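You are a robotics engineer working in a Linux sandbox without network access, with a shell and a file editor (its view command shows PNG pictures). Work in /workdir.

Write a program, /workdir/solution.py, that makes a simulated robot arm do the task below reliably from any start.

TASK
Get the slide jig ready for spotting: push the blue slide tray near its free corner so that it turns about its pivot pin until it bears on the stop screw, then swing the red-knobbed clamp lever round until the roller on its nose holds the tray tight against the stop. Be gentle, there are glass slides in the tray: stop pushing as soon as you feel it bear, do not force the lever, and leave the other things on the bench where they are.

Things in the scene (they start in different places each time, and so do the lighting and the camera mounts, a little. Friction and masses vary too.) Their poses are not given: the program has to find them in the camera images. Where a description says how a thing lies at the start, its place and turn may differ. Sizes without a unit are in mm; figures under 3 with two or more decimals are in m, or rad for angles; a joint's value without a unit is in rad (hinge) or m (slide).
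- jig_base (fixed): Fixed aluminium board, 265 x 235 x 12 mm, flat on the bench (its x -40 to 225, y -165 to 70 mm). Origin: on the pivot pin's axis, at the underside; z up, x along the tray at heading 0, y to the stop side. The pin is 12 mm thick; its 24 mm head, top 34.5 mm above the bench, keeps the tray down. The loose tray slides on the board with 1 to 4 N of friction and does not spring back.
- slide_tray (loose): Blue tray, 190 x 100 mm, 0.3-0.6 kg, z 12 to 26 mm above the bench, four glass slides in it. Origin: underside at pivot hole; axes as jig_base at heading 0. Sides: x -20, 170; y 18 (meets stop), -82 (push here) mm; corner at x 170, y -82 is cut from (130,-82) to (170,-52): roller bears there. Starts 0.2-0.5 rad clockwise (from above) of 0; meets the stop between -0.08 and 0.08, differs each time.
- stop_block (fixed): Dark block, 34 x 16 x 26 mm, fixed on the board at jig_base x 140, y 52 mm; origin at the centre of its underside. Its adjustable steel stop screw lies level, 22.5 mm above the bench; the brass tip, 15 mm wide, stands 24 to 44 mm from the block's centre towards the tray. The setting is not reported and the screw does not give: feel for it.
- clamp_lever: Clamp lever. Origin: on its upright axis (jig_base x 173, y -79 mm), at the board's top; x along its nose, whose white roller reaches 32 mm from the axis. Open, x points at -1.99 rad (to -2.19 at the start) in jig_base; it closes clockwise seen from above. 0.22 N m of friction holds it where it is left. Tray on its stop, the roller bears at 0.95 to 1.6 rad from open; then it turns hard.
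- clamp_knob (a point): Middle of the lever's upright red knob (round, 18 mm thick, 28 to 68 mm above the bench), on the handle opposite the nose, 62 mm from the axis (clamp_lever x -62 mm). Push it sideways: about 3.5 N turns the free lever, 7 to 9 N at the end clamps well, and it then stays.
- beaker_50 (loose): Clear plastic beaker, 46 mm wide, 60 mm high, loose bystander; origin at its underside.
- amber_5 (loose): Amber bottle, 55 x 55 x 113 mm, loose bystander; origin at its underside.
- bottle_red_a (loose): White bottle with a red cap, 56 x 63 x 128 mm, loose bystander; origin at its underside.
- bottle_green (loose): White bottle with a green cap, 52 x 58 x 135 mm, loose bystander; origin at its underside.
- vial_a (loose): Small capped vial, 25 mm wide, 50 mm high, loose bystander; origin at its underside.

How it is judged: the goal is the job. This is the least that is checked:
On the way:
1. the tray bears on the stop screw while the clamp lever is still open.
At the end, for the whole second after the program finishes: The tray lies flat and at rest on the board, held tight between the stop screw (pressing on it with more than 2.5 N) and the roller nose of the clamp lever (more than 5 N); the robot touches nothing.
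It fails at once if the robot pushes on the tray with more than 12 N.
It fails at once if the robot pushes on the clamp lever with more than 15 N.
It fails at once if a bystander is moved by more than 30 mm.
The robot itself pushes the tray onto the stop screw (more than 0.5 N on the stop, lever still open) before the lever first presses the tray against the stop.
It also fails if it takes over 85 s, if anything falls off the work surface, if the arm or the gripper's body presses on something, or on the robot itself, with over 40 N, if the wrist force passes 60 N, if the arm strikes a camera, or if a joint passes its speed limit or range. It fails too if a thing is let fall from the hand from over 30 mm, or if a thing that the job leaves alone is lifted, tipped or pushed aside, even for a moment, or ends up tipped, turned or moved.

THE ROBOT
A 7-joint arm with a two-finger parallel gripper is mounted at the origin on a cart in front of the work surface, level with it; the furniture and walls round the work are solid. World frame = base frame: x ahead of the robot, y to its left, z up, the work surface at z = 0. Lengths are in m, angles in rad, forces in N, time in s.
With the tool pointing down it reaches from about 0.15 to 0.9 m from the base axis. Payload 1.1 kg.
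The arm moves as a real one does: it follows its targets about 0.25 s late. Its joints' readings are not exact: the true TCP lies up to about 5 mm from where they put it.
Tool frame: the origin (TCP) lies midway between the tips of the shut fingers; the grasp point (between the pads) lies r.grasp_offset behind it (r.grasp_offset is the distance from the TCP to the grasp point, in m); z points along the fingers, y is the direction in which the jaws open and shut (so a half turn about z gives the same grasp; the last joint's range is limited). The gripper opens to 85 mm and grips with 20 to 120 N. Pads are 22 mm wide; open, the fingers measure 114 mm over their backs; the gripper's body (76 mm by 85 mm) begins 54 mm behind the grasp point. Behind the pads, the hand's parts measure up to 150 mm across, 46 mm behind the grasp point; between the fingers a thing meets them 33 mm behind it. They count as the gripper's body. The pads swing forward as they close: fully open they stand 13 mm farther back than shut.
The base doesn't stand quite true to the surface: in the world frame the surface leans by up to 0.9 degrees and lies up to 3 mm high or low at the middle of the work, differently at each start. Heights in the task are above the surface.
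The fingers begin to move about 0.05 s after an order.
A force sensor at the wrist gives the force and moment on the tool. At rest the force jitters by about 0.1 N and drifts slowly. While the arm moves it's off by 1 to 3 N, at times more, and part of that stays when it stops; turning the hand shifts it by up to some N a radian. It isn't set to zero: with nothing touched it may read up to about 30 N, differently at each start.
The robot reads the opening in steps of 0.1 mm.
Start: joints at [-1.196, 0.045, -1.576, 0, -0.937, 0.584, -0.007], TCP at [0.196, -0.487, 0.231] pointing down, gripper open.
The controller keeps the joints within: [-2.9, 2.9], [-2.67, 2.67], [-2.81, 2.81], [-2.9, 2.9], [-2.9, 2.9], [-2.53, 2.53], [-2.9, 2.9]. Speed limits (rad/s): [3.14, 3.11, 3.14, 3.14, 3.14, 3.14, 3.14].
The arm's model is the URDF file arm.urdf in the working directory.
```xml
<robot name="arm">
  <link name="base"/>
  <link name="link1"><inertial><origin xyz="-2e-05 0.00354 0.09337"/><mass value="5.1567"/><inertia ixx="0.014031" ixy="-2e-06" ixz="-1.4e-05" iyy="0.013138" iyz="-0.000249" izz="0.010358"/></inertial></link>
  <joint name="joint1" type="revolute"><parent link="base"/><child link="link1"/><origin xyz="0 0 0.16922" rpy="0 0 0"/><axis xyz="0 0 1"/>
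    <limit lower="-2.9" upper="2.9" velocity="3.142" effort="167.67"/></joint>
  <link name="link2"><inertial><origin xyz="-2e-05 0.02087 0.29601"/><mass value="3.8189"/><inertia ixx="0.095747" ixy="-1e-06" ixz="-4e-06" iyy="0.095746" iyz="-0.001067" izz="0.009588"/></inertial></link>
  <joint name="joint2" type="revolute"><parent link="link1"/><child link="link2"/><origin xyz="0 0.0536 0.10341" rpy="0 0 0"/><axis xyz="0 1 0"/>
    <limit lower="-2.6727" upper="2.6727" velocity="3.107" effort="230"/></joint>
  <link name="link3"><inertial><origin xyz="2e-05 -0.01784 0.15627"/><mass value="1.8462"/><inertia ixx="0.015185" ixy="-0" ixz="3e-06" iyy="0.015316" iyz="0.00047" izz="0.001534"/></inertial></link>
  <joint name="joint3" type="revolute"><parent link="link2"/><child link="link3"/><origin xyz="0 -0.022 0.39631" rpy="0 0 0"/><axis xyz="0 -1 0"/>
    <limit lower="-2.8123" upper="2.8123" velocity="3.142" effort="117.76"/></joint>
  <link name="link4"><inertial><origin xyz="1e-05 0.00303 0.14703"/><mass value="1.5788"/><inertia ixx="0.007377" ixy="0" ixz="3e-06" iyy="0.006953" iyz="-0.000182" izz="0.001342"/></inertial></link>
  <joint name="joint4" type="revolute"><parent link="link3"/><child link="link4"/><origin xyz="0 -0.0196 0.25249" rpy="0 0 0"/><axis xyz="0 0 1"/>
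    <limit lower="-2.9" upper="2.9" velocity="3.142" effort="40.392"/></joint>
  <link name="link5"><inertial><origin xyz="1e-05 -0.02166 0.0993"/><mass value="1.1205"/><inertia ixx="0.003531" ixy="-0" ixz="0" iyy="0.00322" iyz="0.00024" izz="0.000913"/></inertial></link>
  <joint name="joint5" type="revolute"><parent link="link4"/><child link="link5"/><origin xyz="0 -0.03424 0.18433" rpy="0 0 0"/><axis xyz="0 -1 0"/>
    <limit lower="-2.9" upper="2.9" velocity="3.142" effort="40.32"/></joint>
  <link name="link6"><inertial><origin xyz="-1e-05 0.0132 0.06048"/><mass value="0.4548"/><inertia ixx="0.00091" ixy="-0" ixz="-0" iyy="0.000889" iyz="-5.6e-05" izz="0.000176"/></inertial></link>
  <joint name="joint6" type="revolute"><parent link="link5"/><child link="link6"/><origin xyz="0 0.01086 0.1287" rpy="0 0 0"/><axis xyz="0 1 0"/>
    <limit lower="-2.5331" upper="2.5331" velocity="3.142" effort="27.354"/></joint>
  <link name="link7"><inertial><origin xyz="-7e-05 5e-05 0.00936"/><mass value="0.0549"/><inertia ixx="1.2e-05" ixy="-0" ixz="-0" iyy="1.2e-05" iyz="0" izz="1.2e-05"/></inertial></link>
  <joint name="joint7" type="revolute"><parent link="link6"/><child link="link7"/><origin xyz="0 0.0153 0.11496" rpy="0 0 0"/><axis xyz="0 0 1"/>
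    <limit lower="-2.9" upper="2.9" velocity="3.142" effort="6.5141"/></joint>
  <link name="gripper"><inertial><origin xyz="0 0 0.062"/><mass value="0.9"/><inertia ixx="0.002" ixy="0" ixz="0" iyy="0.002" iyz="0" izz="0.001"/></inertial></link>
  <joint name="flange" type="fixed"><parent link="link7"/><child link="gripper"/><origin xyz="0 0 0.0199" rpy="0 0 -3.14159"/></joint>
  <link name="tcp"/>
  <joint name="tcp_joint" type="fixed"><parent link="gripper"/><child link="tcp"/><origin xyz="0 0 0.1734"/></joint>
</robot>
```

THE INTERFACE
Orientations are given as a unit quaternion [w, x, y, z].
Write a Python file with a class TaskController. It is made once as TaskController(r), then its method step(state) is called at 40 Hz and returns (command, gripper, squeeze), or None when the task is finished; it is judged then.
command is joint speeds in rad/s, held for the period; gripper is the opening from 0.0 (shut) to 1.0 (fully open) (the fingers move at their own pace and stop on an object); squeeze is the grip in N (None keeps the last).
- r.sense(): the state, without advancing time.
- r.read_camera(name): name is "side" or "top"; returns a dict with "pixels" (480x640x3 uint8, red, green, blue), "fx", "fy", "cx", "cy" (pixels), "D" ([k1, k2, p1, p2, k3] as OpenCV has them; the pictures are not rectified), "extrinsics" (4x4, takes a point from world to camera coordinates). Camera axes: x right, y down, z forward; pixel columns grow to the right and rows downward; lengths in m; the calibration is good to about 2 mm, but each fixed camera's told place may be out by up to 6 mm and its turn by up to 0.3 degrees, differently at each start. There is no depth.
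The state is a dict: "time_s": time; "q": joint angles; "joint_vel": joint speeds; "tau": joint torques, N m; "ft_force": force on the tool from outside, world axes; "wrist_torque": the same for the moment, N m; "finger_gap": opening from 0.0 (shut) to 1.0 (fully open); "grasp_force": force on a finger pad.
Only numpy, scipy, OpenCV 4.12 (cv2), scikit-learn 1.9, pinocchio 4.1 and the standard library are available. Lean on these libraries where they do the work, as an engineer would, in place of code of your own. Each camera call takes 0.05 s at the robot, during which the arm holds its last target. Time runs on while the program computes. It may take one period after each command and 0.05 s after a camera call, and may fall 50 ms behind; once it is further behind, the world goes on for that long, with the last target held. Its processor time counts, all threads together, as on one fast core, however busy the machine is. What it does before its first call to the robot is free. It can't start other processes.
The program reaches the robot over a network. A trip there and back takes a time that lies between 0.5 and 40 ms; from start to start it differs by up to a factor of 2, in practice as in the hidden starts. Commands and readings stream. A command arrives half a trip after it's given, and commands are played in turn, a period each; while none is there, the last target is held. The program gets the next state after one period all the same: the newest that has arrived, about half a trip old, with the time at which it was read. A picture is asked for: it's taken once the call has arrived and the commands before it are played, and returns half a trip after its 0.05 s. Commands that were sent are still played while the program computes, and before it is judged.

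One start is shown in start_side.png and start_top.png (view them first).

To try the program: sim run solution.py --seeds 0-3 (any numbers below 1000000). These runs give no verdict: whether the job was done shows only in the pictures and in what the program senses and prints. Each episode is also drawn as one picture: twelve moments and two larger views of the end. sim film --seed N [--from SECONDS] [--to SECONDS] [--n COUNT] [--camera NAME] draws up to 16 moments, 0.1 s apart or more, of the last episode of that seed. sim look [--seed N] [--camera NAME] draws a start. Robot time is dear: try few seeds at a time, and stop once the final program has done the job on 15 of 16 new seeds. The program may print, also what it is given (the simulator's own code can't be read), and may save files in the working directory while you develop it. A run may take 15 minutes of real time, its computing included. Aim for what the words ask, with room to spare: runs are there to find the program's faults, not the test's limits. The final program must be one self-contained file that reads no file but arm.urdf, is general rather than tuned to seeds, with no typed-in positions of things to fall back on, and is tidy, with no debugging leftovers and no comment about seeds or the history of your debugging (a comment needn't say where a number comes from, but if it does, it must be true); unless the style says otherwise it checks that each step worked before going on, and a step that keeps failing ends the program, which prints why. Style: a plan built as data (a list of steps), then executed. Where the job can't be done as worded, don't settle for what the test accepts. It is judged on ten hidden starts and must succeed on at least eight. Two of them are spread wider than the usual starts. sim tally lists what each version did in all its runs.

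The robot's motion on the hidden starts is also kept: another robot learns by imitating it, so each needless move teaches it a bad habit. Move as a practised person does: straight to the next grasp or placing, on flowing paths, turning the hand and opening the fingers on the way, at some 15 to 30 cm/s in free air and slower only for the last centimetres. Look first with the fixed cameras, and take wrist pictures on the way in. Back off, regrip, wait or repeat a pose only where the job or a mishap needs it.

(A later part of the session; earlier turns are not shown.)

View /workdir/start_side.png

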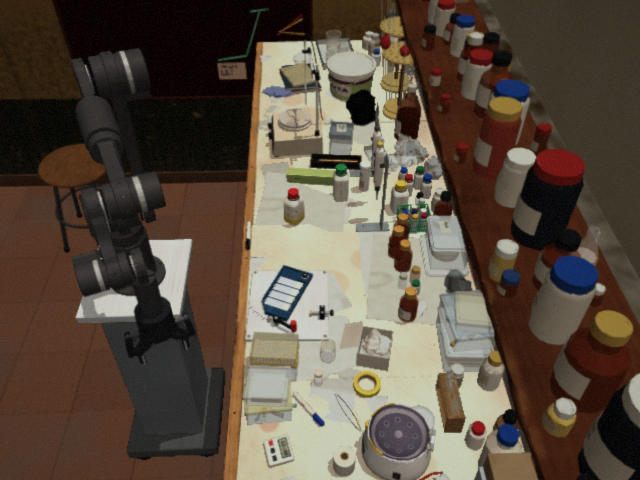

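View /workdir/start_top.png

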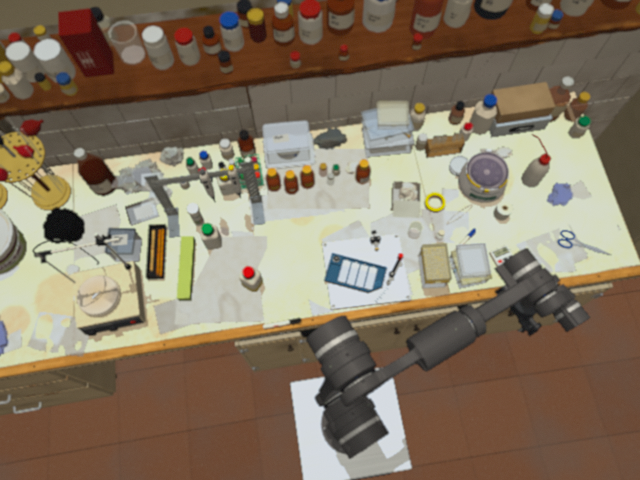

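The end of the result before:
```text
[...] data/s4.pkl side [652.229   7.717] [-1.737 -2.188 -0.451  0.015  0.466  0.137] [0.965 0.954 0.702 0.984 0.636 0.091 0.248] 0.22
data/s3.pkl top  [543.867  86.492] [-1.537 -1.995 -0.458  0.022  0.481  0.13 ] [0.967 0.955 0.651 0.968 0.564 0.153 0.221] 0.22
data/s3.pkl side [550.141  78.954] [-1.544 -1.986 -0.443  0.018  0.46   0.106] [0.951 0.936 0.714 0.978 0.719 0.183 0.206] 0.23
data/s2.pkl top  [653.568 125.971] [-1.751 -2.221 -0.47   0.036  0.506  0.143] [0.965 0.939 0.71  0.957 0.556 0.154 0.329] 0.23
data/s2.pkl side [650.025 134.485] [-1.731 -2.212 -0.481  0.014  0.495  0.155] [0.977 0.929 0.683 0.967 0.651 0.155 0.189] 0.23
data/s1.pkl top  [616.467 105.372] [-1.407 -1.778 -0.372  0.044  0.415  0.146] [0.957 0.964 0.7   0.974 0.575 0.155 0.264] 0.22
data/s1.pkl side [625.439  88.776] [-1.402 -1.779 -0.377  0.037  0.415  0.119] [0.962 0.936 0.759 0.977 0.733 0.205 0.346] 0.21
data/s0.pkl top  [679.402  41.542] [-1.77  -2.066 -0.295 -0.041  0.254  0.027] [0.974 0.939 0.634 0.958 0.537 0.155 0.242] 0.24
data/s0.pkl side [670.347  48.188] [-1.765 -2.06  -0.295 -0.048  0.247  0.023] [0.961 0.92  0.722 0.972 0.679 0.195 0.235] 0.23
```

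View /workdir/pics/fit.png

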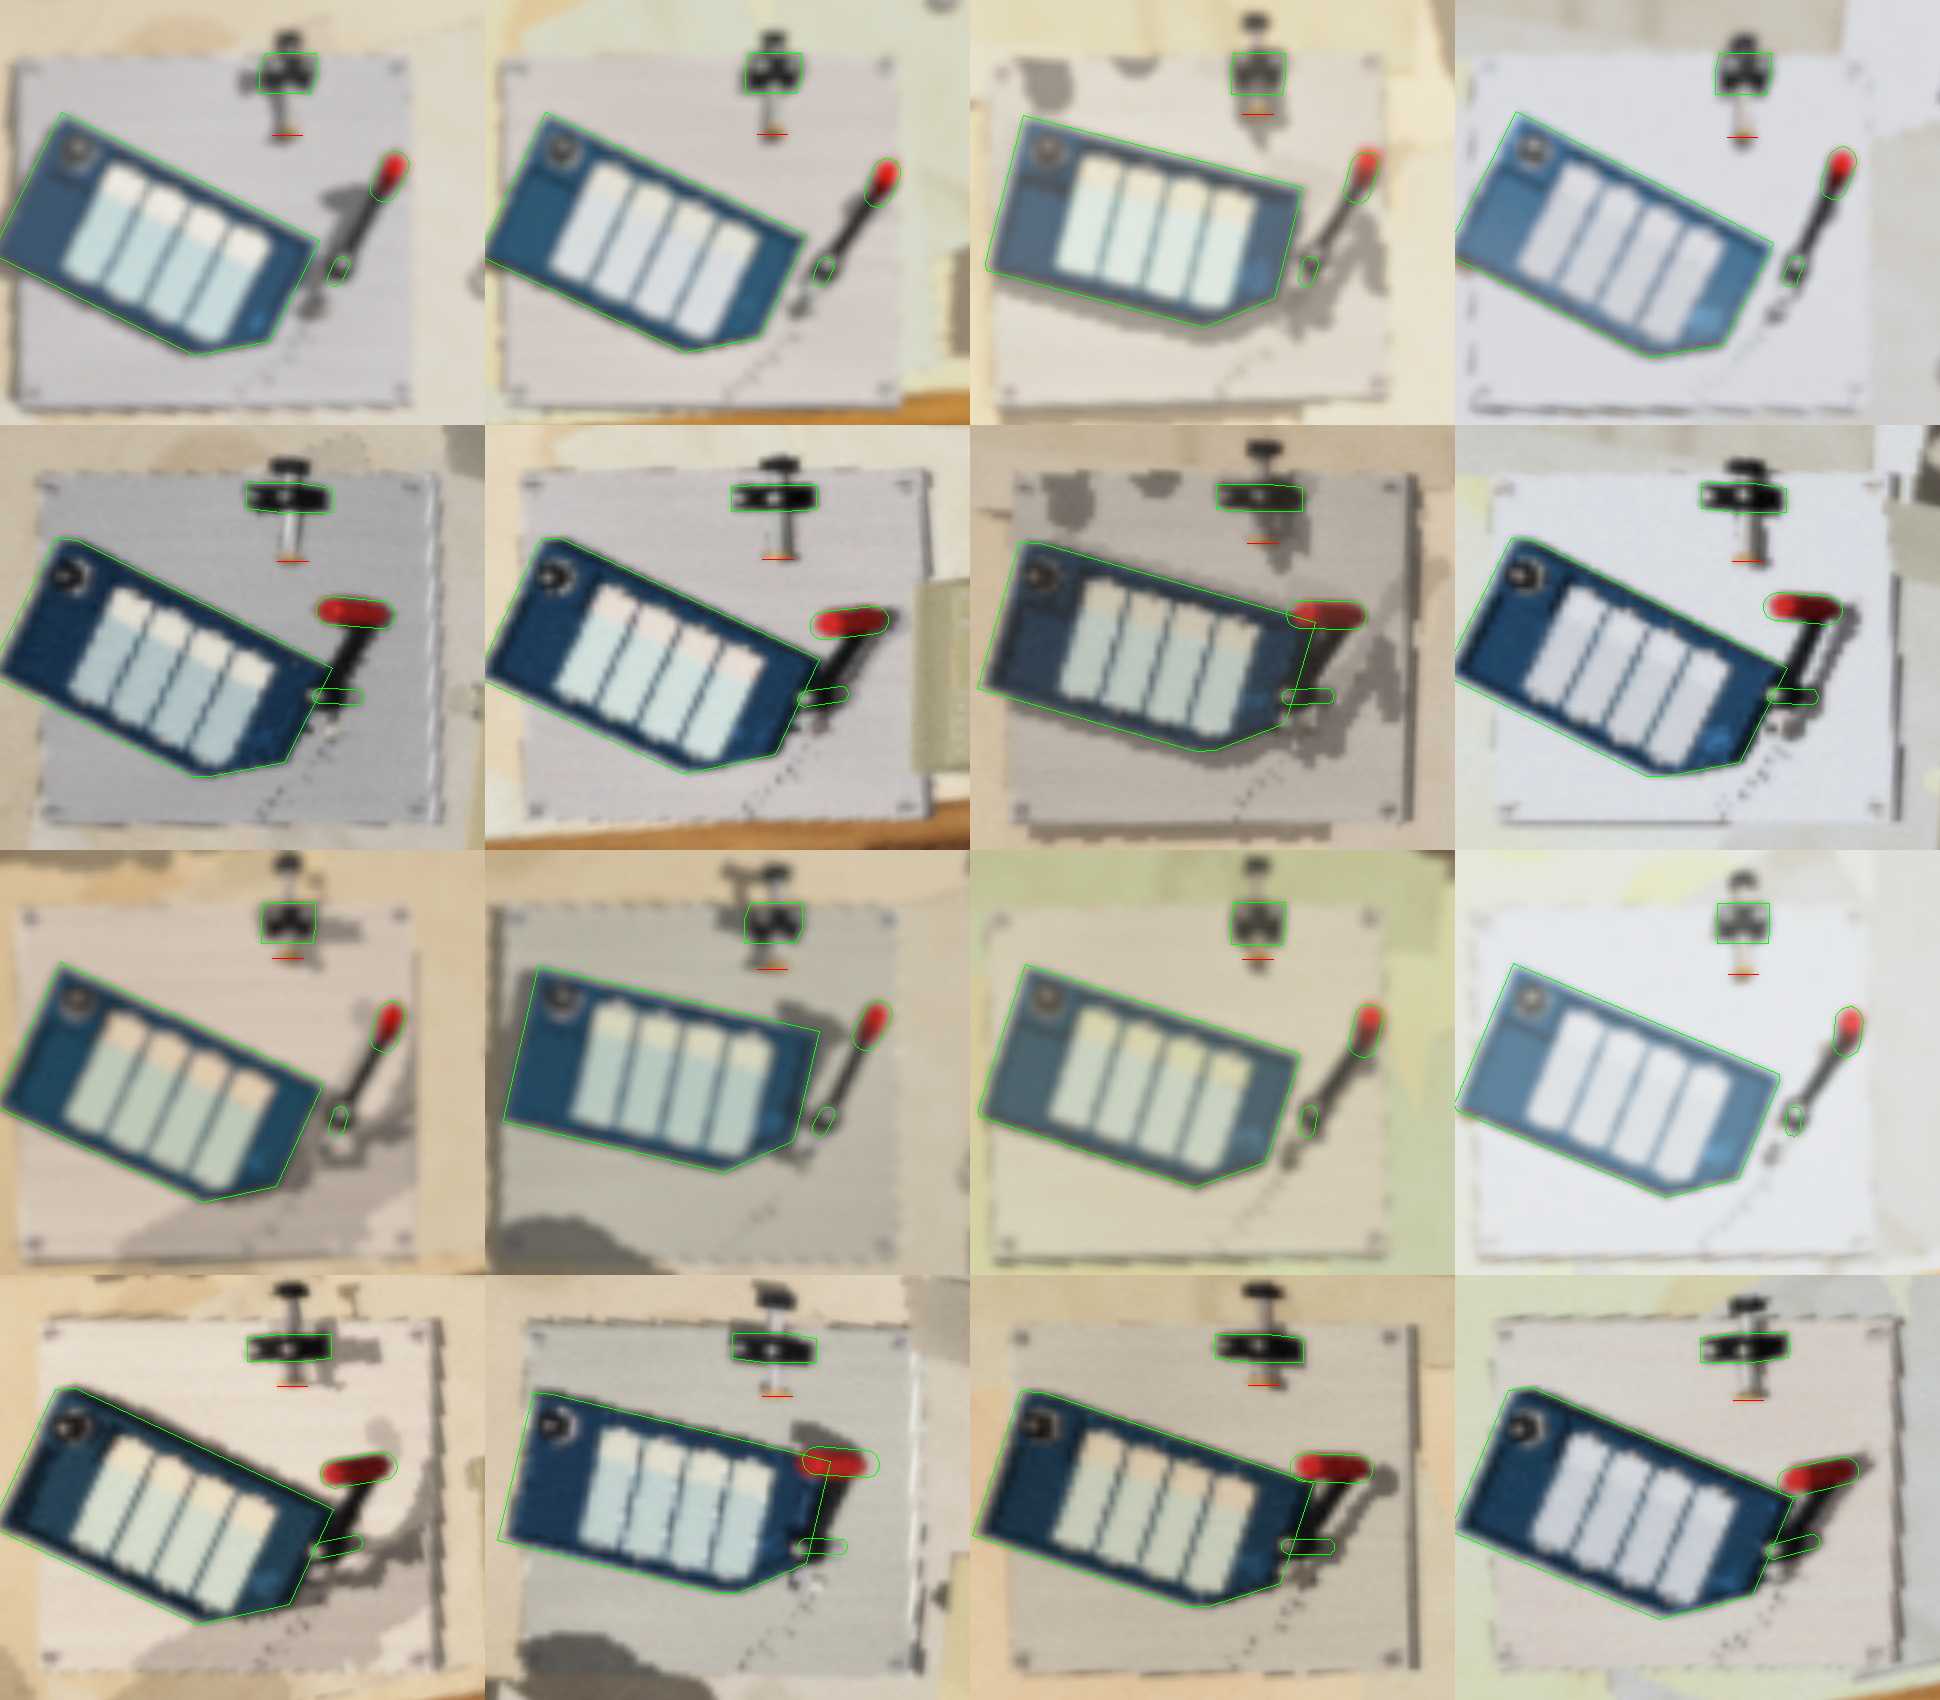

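```bash
cd /workdir; cat > dev/exp_tail.py <<'E'

import pinocchio as pin, pickle
from scipy.interpolate import BPoly
DT=0.025
class Arm:
    def __init__(self,q):
        self.model=pin.buildModelFromUrdf("arm.urdf");self.data=self.model.createData();self.tcp=self.model.getFrameId("tcp")
        self.q=np.array(q,float);self.rest=self.q.copy()
    def frame(self,q):
        pin.framesForwardKinematics(self.model,self.data,np.asarray(q,float));return self.data.oMf[self.tcp].copy()
    def pose(self,q):
        f=self.frame(q);return np.append(f.translation,np.arctan2(f.rotation[1,1],f.rotation[0,1]))
    def track(self,pose):
        y=np.append(unit(pose[3]),0);z=np.array([0,0,-1.]);R=np.column_stack([np.cross(y,z),y,z])
        q=self.q.copy()
        for _ in range(3):
            f=self.frame(q);e=np.r_[pose[:3]-f.translation,pin.log3(R@f.rotation.T)]
            J=pin.computeFrameJacobian(self.model,self.data,q,self.tcp,pin.LOCAL_WORLD_ALIGNED)
            q+=J.T@np.linalg.solve(J@J.T+1e-5*np.eye(6),e)
        v=(q-self.q)/DT;v/=max(1,np.abs(v).max()/1.5);self.q+=v*DT;return v
class TaskController:
    def __init__(s,r):
        s.r=r;s.st=r.sense();s.arm=Arm(s.st['q']);s.p=s.arm.pose(s.arm.q);s.log=[];s.ph=0
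        js=[View(r.read_camera(n)).find_jig() for n in('top','side')]
        s.j=Jig(np.mean([j.pivot for j in js],0),*np.mean([[wrap(j.heading),j.tray_turn,j.stop_turn,j.swing] for j in js],0))
        print(s.j,s.p);s.g=s.run()
    def move(s,pts,v):
        P=BPoly(np.array([s.p]+pts)[:,None],[0,1])(np.linspace(0,1,200));L=np.r_[0,np.cumsum(np.linalg.norm(np.diff(P,axis=0)*[1,1,1,.1],axis=1))]
        n=int(max(L[-1]/v*1.5,.3)/DT)
        for u in np.arange(1,n+1)/n:
            s.p=np.array([np.interp(L[-1]*u*u*(3-2*u),L,c) for c in P.T]);yield
    def wait(s,t):
        for _ in range(int(t/DT)):yield
    def run(s):
        j=s.j;up=np.array([0,0,1,0.])
        y0=j.heading+j.tray_turn+np.pi/2;off=s.p[3]+wrap(y0-s.p[3]-1.1,np.pi)+1.1-y0
        def tp(t,gap,z): return np.r_[j.pivot+rot(j.heading+t)@[.11,-.082-.008-gap],z,j.heading+t+np.pi/2+off]
        g=tp(j.tray_turn,.02,.028);s.ph=1
        m=(s.p+g)/2;m[2]=.23
        yield from s.move([m,g+.15*up,g],.3);yield from s.wait(.8)
        s.ph=2;f0=s.f.copy()
        while s.f[2]-f0[2]<4 and s.p[2]>0: s.p=s.p-up*.008*DT;yield
        z=s.a[2]+.004;s.ph=3;print('board',s.a[2]);yield from s.wait(.5)
        yield from s.move([tp(j.tray_turn,.02,z)],.05);yield from s.wait(.6)
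        s.ph=4;f0=s.f.copy();gap=.02;t=j.tray_turn
        while -(s.f-f0)[:2]@unit(s.p[3]-off)<5.5 and t<.25:
            if gap>0:gap-=.02*DT
            else:t+=(.02 if t<j.stop_turn-.13 else .004)*DT/.11
            s.p=tp(t,gap,z);yield
        print('stop',t);s.ph=5;yield from s.wait(.6)
        s.ph=6
        yield from s.move([tp(t,.015,z),tp(t,.015,.09)],.15)
        b=j.knob_bearing(j.swing)-np.pi/2;o2=s.p[3]+wrap(b-s.p[3]-.6,np.pi)+.6-b
        def kp(w,gap,z): d=j.knob_bearing(w)-np.pi/2;return np.r_[j.knob(w)-unit(d)*(.017+gap),z,d+o2]
        yield from s.move([kp(j.swing,.022,.09)],.2);yield from s.move([kp(j.swing,.022,z+.038)],.1);yield from s.wait(.6)
        s.ph=7;f0=s.f.copy();gap=.022;w=j.swing
        while -(s.f-f0)[:2]@unit(s.p[3]-o2)<8 and w<2.1 and np.linalg.norm(s.f-f0)<12:
            if gap>0:gap-=.02*DT
            else:w+=(.03 if w<.8 else .008)*DT/.062
            s.p=kp(w,gap,z+.038);yield
        print('swing',w);s.ph=8;yield from s.wait(.8);s.ph=9
        yield from s.move([kp(w,.02,z+.038),kp(w,.02,.12)],.1);yield from s.wait(.5)
    def step(s,st):
        s.f=np.array(st['ft_force']);s.a=s.arm.pose(st['q'])
        try: next(s.g)
        except StopIteration:
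            np.save('data/log.npy',np.array(s.log));return None
        v=s.arm.track(s.p)
        s.log.append(np.r_[st['time_s'],s.ph,s.p,s.a,s.f,st['wrist_torque'],st['q'],s.arm.q,st['finger_gap'],st['grasp_force']])
        return v,0.,40.
E
cat dev/vision.py dev/exp_tail.py > dev/exp.py; sim run dev/exp.py --seeds 4
cat > dev/plot.py <<'E'
import numpy as np,cv2
def plot(t,rows,fn,marks=(),W=1800,H=260):
    out=[]
    for name,ys in rows:
        im=np.full((H,W,3),255,'u1');ys=np.array(ys).reshape(-1,len(t));lo,hi=ys.min(),ys.max()+1e-9
        X=lambda x:(60+(np.asarray(x)-t[0])/(t[-1]-t[0])*(W-70));Y=lambda y:(H-15-(np.asarray(y)-lo)/(hi-lo)*(H-30))
        st=10**np.floor(np.log10((hi-lo)/2));st*=2 if (hi-lo)/st>12 else 1
        for y in np.arange(np.ceil(lo/st)*st,hi,st):cv2.line(im,(60,int(Y(y))),(W,int(Y(y))),(225,)*3);cv2.putText(im,'%.4g'%round(y,6),(2,int(Y(y))+4),0,.4,(0,0,0))
        for x in range(int(t[0])+1,int(t[-1])+1):cv2.line(im,(int(X(x)),0),(int(X(x)),H),(225,)*3);cv2.putText(im,str(x),(int(X(x)),H-2),0,.4,(0,0,0))
        for m in marks:cv2.line(im,(int(X(m)),0),(int(X(m)),H),(200,100,200))
        for y,c in zip(ys,[(0,0,220),(0,150,0),(220,0,0),(0,0,0),(0,180,220),(200,200,0),(150,0,150)]):cv2.polylines(im,[np.c_[X(t),Y(y)].astype('i4')],False,c,1,cv2.LINE_AA)
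        cv2.putText(im,name,(70,15),0,.55,(0,0,0));out.append(im)
    out=np.vstack(out)
    if fn:cv2.imwrite(fn,out)
    return out
if __name__=='__main__':
    L=np.load('data/log.npy');t=L[:,0];F=L[:,10:13]-L[0,10:13];c,s=np.cos(L[:,9]),np.sin(L[:,9])
    plot(t,[('F world',np.clip(F.T,-12,12)),('F along, across',[F[:,0]*c+F[:,1]*s,-F[:,0]*s+F[:,1]*c]),('torque',(L[:,13:16]-L[0,13:16]).T),('err mm',np.clip(1e3*(L[:,2:5]-L[:,6:9]).T,-7,7)),('q',L[:,16:23].T)],'pics/p.png',t[1:][np.diff(L[:,1])>0])
E
python dev/plot.py
```

View /workdir/pics/p.png

```text
seed 4: ran (24.42 s, 0.33 s of it while the program computed)
  peaks (forces smoothed over 0.04 s; joint_speed as a share of its limit): {'wrist_N': 21.92, 'joint_speed': 0.42}
  printed:
    Jig(pivot=array([0.65009933, 0.00681125]), heading=np.float64(-1.7435965979456745), tray_turn=np.float64(-0.44698905808797607), stop_turn=np.float64(0.021444297462796285), swing=np.float64(0.1456727094372335)) [ 0.19547589 -0.48680138  0.23059484 -2.75976712]
    board 0.016109983030281966
    stop -0.08062542172434062
    swing 1.240027548146904
seed 4 drawn, picture: /workdir/pics/film_17_4.png
1 run
```

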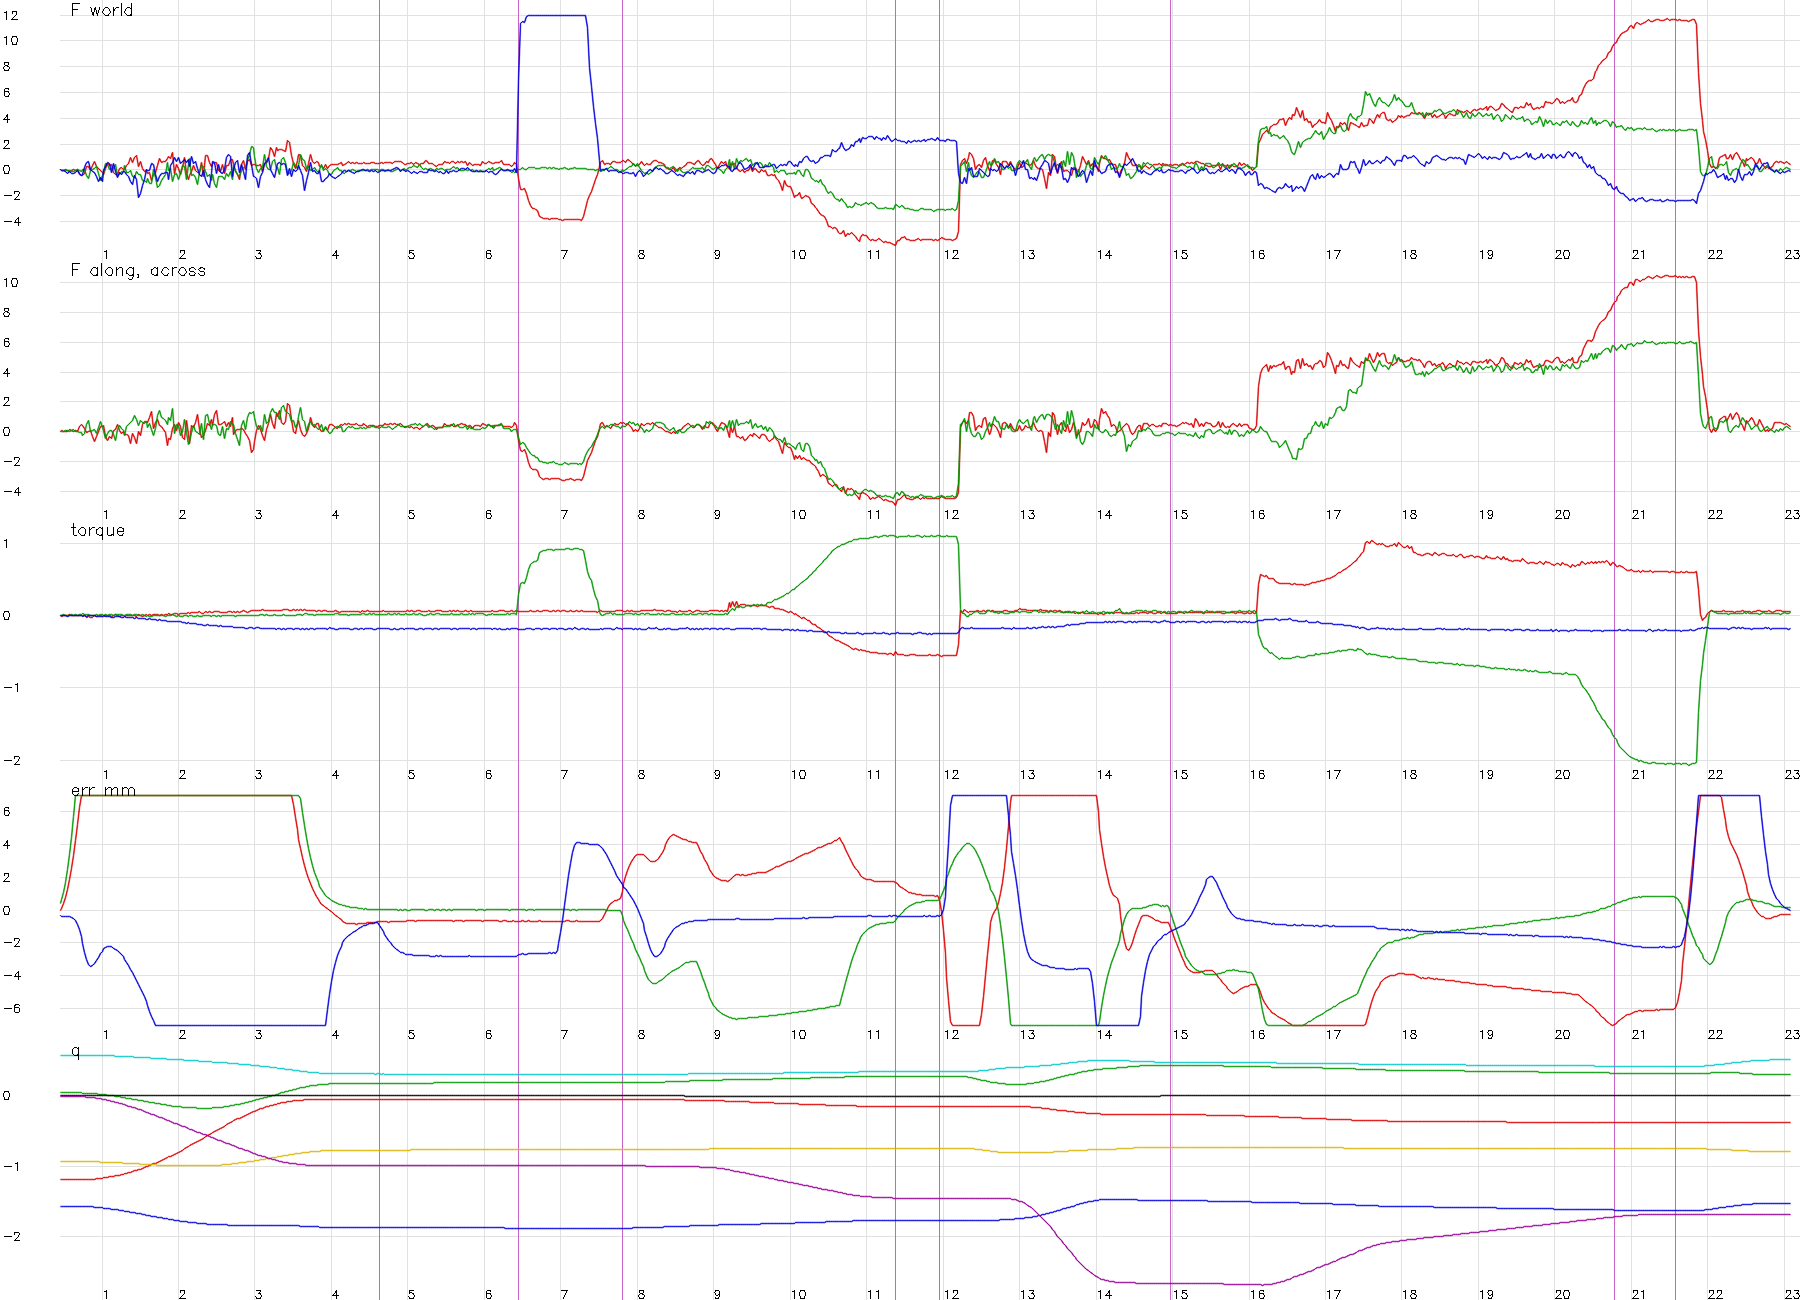

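View /workdir/pics/film_17_4.png

```bash
cd /workdir; cp data/log.npy data/log_exp4.npy; python - <<'E'
import numpy as np
np.set_printoptions(precision=3,suppress=True,linewidth=200)
L=np.load('data/log.npy');t=L[:,0]
m=lambda a,b:L[(t>a)&(t<b)].mean(0)
for a,b in [((11.6,12),(8.3,8.9)),((21.2,21.7),(22.6,23)),((6.9,7.1),(5.5,6.3))]:
    d=m(*a)-m(*b);print(d[10:16],d[14]/d[10],d[13]/d[11])
for a,b in [(6.35,7.6),(9.05,9.5),(15.95,16.3),(21.5,22.05)]:
    k=(t>a)&(t<b);X=L[k];print(np.c_[X[:,:2],1e3*X[:,2:5],1e3*X[:,6:9],X[:,10:15]-m(4.5,6)[10:15]])
print(L[::40,-2:].T, L[-1,16:23]-L[-1,23:30])
# lag model
from scipy.optimize import least_squares
from scipy.signal import lfilter
k=t<6
def f(p,j):
    u=np.interp(t[k]-p[0],t[k],L[k,23+j]-L[0,23+j])
    for T in p[1:]:a=np.exp(-.025/abs(T));u=lfilter([1-a],[1,-a],u)
    return u-(L[k,16+j]-L[0,16+j])
for j in (0,1,2,4,5,6):
    r=least_squares(f,[.1,.1,.05],args=(j,));print(j,r.x,r.fun.std())
E
```

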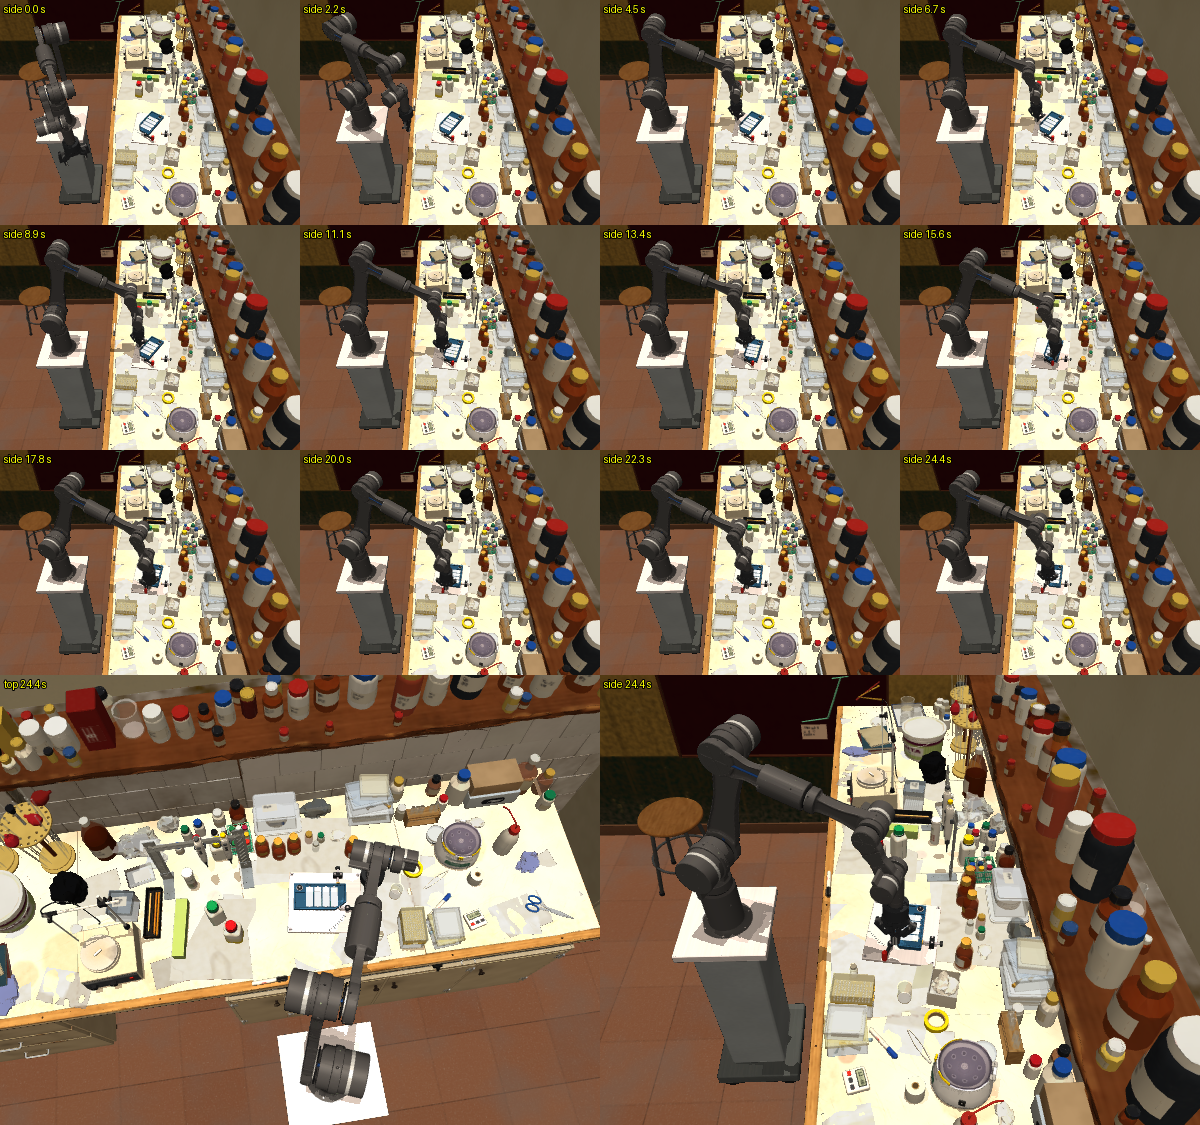

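```text
[-5.723 -3.148  2.52  -0.611  1.077 -0.063] -0.18811838920245613 0.19413876910147873
[11.148  3.014 -2.5    0.545 -2.074 -0.028] -0.18605420699879438 0.18094838772907235
[-4.369  0.096 21.525  0.002  0.896 -0.001] -0.20512153118353546 0.016325044797857253
[[  6.375   2.    496.664 -18.834  13.8   497.326 -18.844  16.625  -0.076  -0.139   0.01   -0.007   0.008]
 [  6.4     2.    496.664 -18.834  13.6   497.34  -18.842  16.435   0.067  -0.258   0.207  -0.009   0.004]
 [  6.425   2.    496.664 -18.834  13.4   497.34  -18.841  16.229  -0.094  -0.127  -0.163   0.004  -0.005]
 [  6.45    3.    496.664 -18.834  13.4   497.346 -18.843  16.11   -1.225  -0.04    7.015  -0.002   0.276]
 [  6.475   3.    496.664 -18.834  13.4   497.346 -18.856  16.085  -2.044  -0.02   11.453  -0.002   0.43 ]
 [  6.5     3.    496.664 -18.834  13.4   497.305 -18.856  16.054  -2.034   0.158  11.58   -0.001   0.433]
 [  6.525   3.    496.664 -18.834  13.4   497.341 -18.843  16.085  -1.972   0.009  11.499  -0.001   0.43 ]
 [  6.55    3.    496.664 -18.834  13.4   497.368 -18.832  16.086  -2.385  -0.021  11.929   0.001   0.513]
 [  6.575   3.    496.664 -18.834  13.4   497.328 -18.844  16.039  -2.902   0.143  14.445  -0.006   0.617]
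 [  6.6     3.    496.664 -18.834  13.4   497.337 -18.851  16.042  -3.293   0.178  17.278   0.009   0.688]
 [  6.625   3.    496.664 -18.834  13.4   497.358 -18.856  16.038  -3.48    0.139  18.509   0.      0.718]
 [  6.65    3.    496.664 -18.834  13.4   497.351 -18.834  16.058  -3.499   0.114  18.788   0.      0.728]
 [  6.675   3.    496.664 -18.834  13.4   497.365 -18.855  16.046  -3.584   0.064  18.996   0.001   0.733]
 [  6.7     3.    496.664 -18.834  13.4   497.367 -18.848  16.046  -3.653   0.071  19.418   0.007   0.743]
 [  6.725   3.    496.664 -18.834  13.4   497.333 -18.845  16.03   -4.146   0.093  20.247  -0.008   0.858]
 [  6.75    3.    496.664 -18.834  13.4   497.351 -18.864  16.038  -4.221   0.119  20.442  -0.004   0.871]
 [  6.775   3.    496.664 -18.834  13.4   497.356 -18.854  16.042  -4.314   0.134  20.699   0.016   0.877]
 [  6.8     3.    496.664 -18.834  13.4   497.369 -18.85   16.051  -4.278   0.146  20.935   0.004   0.874]
 [  6.825   3.    496.664 -18.834  13.4   497.356 -18.859  16.046  -4.296   0.074  21.046   0.006   0.89 ]
 [  6.85    3.    496.664 -18.834  13.4   497.342 -18.845  16.016  -4.349   0.128  21.159   0.003   0.89 ]
 [  6.875   3.    496.664 -18.834  13.4   497.344 -18.867  16.034  -4.27    0.105  21.214  -0.002   0.89 ]
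 [  6.9     3.    496.664 -18.834  13.4   497.34  -18.853  16.014  -4.27    0.147  21.324   0.007   0.885]
 [  6.925   3.    496.664 -18.834  13.4   497.351 -18.856  16.039  -4.308   0.067  21.379  -0.007   0.896]
 [  6.95    3.    496.664 -18.834  13.556 497.347 -18.847  16.036  -4.324   0.085  21.458   0.009   0.888]
 [  6.975   3.    496.664 -18.834  13.985 497.36  -18.847  16.041  -4.367   0.021  21.514   0.013   0.891]
 [  7.      3.    496.664 -18.834  14.625 497.337 -18.856  16.019  -4.393   0.051  21.477  -0.001   0.9  ]
 [  7.025   3.    496.664 -18.834  15.417 497.369 -18.867  16.046  -4.423   0.067  21.554   0.006   0.893]
 [  7.05    3.    496.664 -18.834  16.299 497.344 -18.858  16.022  -4.381   0.146  21.635   0.004   0.895]
 [  7.075   3.    496.664 -18.834  17.211 497.323 -18.851  16.005  -4.361   0.06   21.615  -0.005   0.903]
 [  7.1     3.    496.664 -18.834  18.093 497.333 -18.861  16.021  -4.386   0.015  21.643  -0.004   0.904]
 [  7.125   3.    496.664 -18.834  18.885 497.361 -18.83   16.037  -4.341   0.046  21.549   0.012   0.898]
 [  7.15    3.    496.664 -18.834  19.525 497.35  -18.843  16.033  -4.357   0.052  21.652   0.001   0.888]
 [  7.175   3.    496.664 -18.834  19.954 497.37  -18.847  16.048  -4.389   0.139  21.581  -0.007   0.904]
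 [  7.2     3.    496.664 -18.834  20.11  497.308 -18.833  16.018  -4.358   0.064  21.622   0.007   0.909]
 [  7.225   3.    496.664 -18.834  20.11  497.357 -18.843  16.031  -4.403   0.07   21.585   0.002   0.903]
 [  7.25    3.    496.664 -18.834  20.11  497.336 -18.861  16.02   -4.373   0.098  21.581  -0.002   0.894]
 [  7.275   3.    496.664 -18.834  20.11  497.369 -18.854  16.044  -4.438   0.065  21.6     0.004   0.898]
 [  7.3     3.    496.664 -18.834  20.11  497.361 -18.847  16.035  -4.148   0.063  20.846  -0.001   0.88 ]
 [  7.325   3.    496.664 -18.834  20.11  497.364 -18.854  16.058  -3.479   0.106  16.12   -0.004   0.742]
 [  7.35    3.    496.664 -18.834  20.11  497.344 -18.841  16.087  -2.876  -0.003  11.099  -0.001   0.59 ]
 [  7.375   3.    496.664 -18.834  20.11  497.372 -18.857  16.095  -2.507   0.008   8.026  -0.004   0.505]
 [  7.4     3.    496.664 -18.834  20.11  497.365 -18.857  16.131  -2.213  -0.034   6.513  -0.008   0.468]
 [  7.425   3.    496.664 -18.834  20.11  497.352 -18.842  16.121  -1.762  -0.036   4.995  -0.008   0.348]
 [  7.45    3.    496.664 -18.834  20.11  497.354 -18.847  16.133  -1.303  -0.079   3.635  -0.006   0.246]
 [  7.475   3.    496.664 -18.834  20.11  497.352 -18.847  16.145  -0.909   0.012   2.508  -0.019   0.196]
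 [  7.5     3.    496.664 -18.834  20.11  497.338 -18.838  16.169  -0.241  -0.063   0.766   0.004   0.041]
 [  7.525   3.    496.664 -18.834  20.11  497.294 -18.84   16.226   0.066  -0.139   0.043   0.009  -0.001]
 [  7.55    3.    496.664 -18.834  20.11  497.208 -18.85   16.358   0.185  -0.097   0.127   0.002  -0.012]
 [  7.575   3.    496.664 -18.834  20.11  496.955 -18.84   16.534  -0.085  -0.07    0.108  -0.004  -0.002]]
[[  9.075   4.    515.18  -37.873  20.11  513.314 -31.665  20.696  -0.091  -0.044   0.282   0.     -0.004]
 [  9.1     4.    515.384 -38.486  20.11  513.577 -32.178  20.71    0.16   -0.123   0.395   0.006  -0.001]
 [  9.125   4.    515.592 -39.098  20.11  513.817 -32.73   20.709  -0.047  -0.282   0.434   0.003  -0.01 ]
 [  9.15    4.    515.802 -39.709  20.11  514.032 -33.281  20.707   0.103   0.025   0.474   0.007   0.007]
 [  9.175   4.    516.014 -40.319  20.11  514.253 -33.847  20.703  -0.3     0.164   0.346   0.     -0.001]
 [  9.2     4.    516.23  -40.928  20.11  514.46  -34.405  20.703  -0.396   0.788   0.324   0.126   0.036]
 [  9.225   4.    516.448 -41.536  20.11  514.568 -34.987  20.704  -0.05    0.03    0.056   0.054   0.056]
 [  9.25    4.    516.67  -42.143  20.11  514.664 -35.541  20.68   -0.109   0.621  -0.038   0.135   0.085]
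 [  9.275   4.    516.893 -42.749  20.11  514.812 -36.165  20.667  -0.048   0.012   0.182   0.073   0.059]
 [  9.3     4.    517.12  -43.354  20.11  514.988 -36.715  20.654  -0.318   0.817   0.181   0.134   0.1  ]
 [  9.325   4.    517.349 -43.958  20.11  515.201 -37.351  20.649  -0.557   0.481   0.551   0.069   0.089]
 [  9.35    4.    517.582 -44.561  20.11  515.472 -37.967  20.669  -0.618   0.704   0.62    0.091   0.101]
 [  9.375   4.    517.816 -45.162  20.11  515.676 -38.554  20.673  -0.469   0.621   0.414   0.088   0.1  ]
 [  9.4     4.    518.054 -45.763  20.11  515.954 -39.144  20.684  -0.726   0.766   0.1     0.097   0.091]
 [  9.425   4.    518.294 -46.363  20.11  516.179 -39.786  20.667  -0.572   0.813   0.173   0.081   0.117]
 [  9.45    4.    518.538 -46.961  20.11  516.37  -40.391  20.674  -0.546   0.588   0.237   0.077   0.12 ]
 [  9.475   4.    518.783 -47.559  20.11  516.597 -40.997  20.67   -0.253   0.732   0.486   0.084   0.107]]
[[  15.975    7.     600.855 -178.038   58.11   605.486 -174.257   58.765   -0.238    0.371   -0.147   -0.015    0.043]
 [  16.       7.     600.518 -178.408   58.11   605.105 -174.605   58.752   -0.275    0.032   -0.052   -0.033    0.048]
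 [  16.025    7.     600.182 -178.778   58.11   604.733 -174.955   58.779   -0.36     0.116   -0.319   -0.025    0.039]
 [  16.05     7.     599.846 -179.148   58.11   604.365 -175.309   58.749   -0.537    0.168   -0.271   -0.021    0.032]
 [  16.075    7.     599.489 -179.839   58.11   604.048 -175.694   58.814   -0.427    0.05    -0.069   -0.028    0.055]
 [  16.1      7.     599.125 -180.526   58.11   603.668 -176.043   58.793   -0.237    0.235   -0.153   -0.011    0.031]
 [  16.125    7.     598.751 -181.208   58.11   603.452 -176.34    58.827    1.5      2.229   -1.148    0.374   -0.277]
 [  16.15     7.     598.37  -181.886   58.11   603.411 -176.425   58.821    1.836    3.114   -0.956    0.512   -0.351]
 [  16.175    7.     597.981 -182.559   58.11   603.361 -176.442   58.851    2.192    3.201   -1.069    0.489   -0.427]
 [  16.2      7.     597.583 -183.227   58.11   603.243 -176.573   58.884    2.381    3.199   -1.335    0.482   -0.468]
 [  16.225    7.     597.178 -183.891   58.11   603.011 -176.904   58.857    2.505    3.302   -1.275    0.487   -0.468]
 [  16.25     7.     596.764 -184.549   58.11   602.734 -177.338   58.915    2.412    2.79    -1.384    0.455   -0.508]
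 [  16.275    7.     596.342 -185.203   58.11   602.47  -177.814   58.959    2.865    2.842   -1.439    0.455   -0.538]]
[[  21.525    8.     542.94  -214.316   58.11   548.989 -215.143   60.365   11.09     3.046   -2.321    0.55    -2.061]
 [  21.55     8.     542.94  -214.316   58.11   548.995 -215.127   60.36    11.117    3.069   -2.296    0.551   -2.075]
 [  21.575    9.     543.059 -214.348   58.111  549.015 -215.132   60.379   11.098    2.958   -2.339    0.54    -2.062]
 [  21.6      9.     543.407 -214.441   58.12   549.01  -215.143   60.37    11.025    2.997   -2.261    0.542   -2.067]
 [  21.625    9.     543.972 -214.592   58.156  549.001 -215.134   60.363   11.116    3.092   -2.295    0.534   -2.066]
 [  21.65     9.     544.738 -214.797   58.251  549.01  -215.144   60.379   11.039    3.04    -2.302    0.546   -2.07 ]
 [  21.675    9.     545.686 -215.05    58.447  549.003 -215.137   60.357   11.066    3.028   -2.333    0.541   -2.065]
 [  21.7      9.     546.784 -215.344   58.792  549.007 -215.149   60.386   11.013    3.026   -2.31     0.537   -2.064]
 [  21.725    9.     547.994 -215.667   59.335  549.003 -215.134   60.368   11.09     3.05    -2.279    0.545   -2.062]
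 [  21.75     9.     549.266 -216.007   60.113  549.006 -215.129   60.371   11.009    3.103   -2.259    0.541   -2.082]
 [  21.775    9.     550.549 -216.35    61.144  548.985 -215.154   60.358   11.044    3.11    -2.263    0.537   -2.076]
 [  21.8      9.     551.799 -216.684   62.428  549.012 -215.138   60.383   11.097    3.07    -2.211    0.534   -2.067]
 [  21.825    9.     552.983 -217.001   63.944  549.001 -215.179   60.369   11.105    3.01    -2.318    0.538   -2.068]
 [  21.85     9.     554.084 -217.295   65.667  549.002 -215.132   60.361   10.716    3.126   -2.546    0.544   -2.044]
 [  21.875    9.     555.094 -217.565   67.568  549.077 -215.26    60.518    6.993    1.785   -1.736    0.294   -1.354]
 [  21.9      9.     556.011 -217.811   69.62   549.061 -215.312   60.775    4.657   -0.125   -1.557   -0.051   -0.914]
 [  21.925    9.     556.84  -218.032   71.798  548.951 -215.302   61.118    3.308   -0.509   -1.088   -0.129   -0.693]
 [  21.95     9.     557.584 -218.231   74.079  548.908 -215.309   61.532    2.489   -0.504   -0.828   -0.107   -0.536]
 [  21.975    9.     558.248 -218.409   76.443  548.962 -215.364   62.099    1.82    -0.455   -0.23    -0.085   -0.359]
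 [  22.       9.     558.84  -218.567   78.872  549.048 -215.367   62.758    0.985    0.12    -0.302   -0.03    -0.166]
 [  22.025    9.     559.364 -218.707   81.349  549.174 -215.417   63.548   -0.042    0.807   -0.106    0.002    0.028]]
[[ 1.     0.     0.     0.     0.     0.     0.     0.     0.    -0.    -0.    -0.     0.     0.     0.     0.    -0.    -0.    -0.    -0.    -0.    -0.     0.   ]
 [ 0.     0.     0.     0.     0.     0.     3.547  1.764  0.     0.385  1.727  2.597  0.     0.     0.     0.     1.512  1.982  2.121  2.15   2.629  4.242  0.   ]] [-0.  0.  0. -0.  0. -0.  0.]
0 [0.166 0.126 0.001] 0.0003881706186886447
1 [0.226 0.086 0.   ] 0.0018660688679700689
2 [0.173 0.044 0.08 ] 0.001113069952849597
4 [0.227 0.086 0.   ] 0.0006805229808071447
5 [0.125 0.084 0.084] 0.0006073556996409395
6 [0.112 0.119 0.073] 0.0001543398190243619
```

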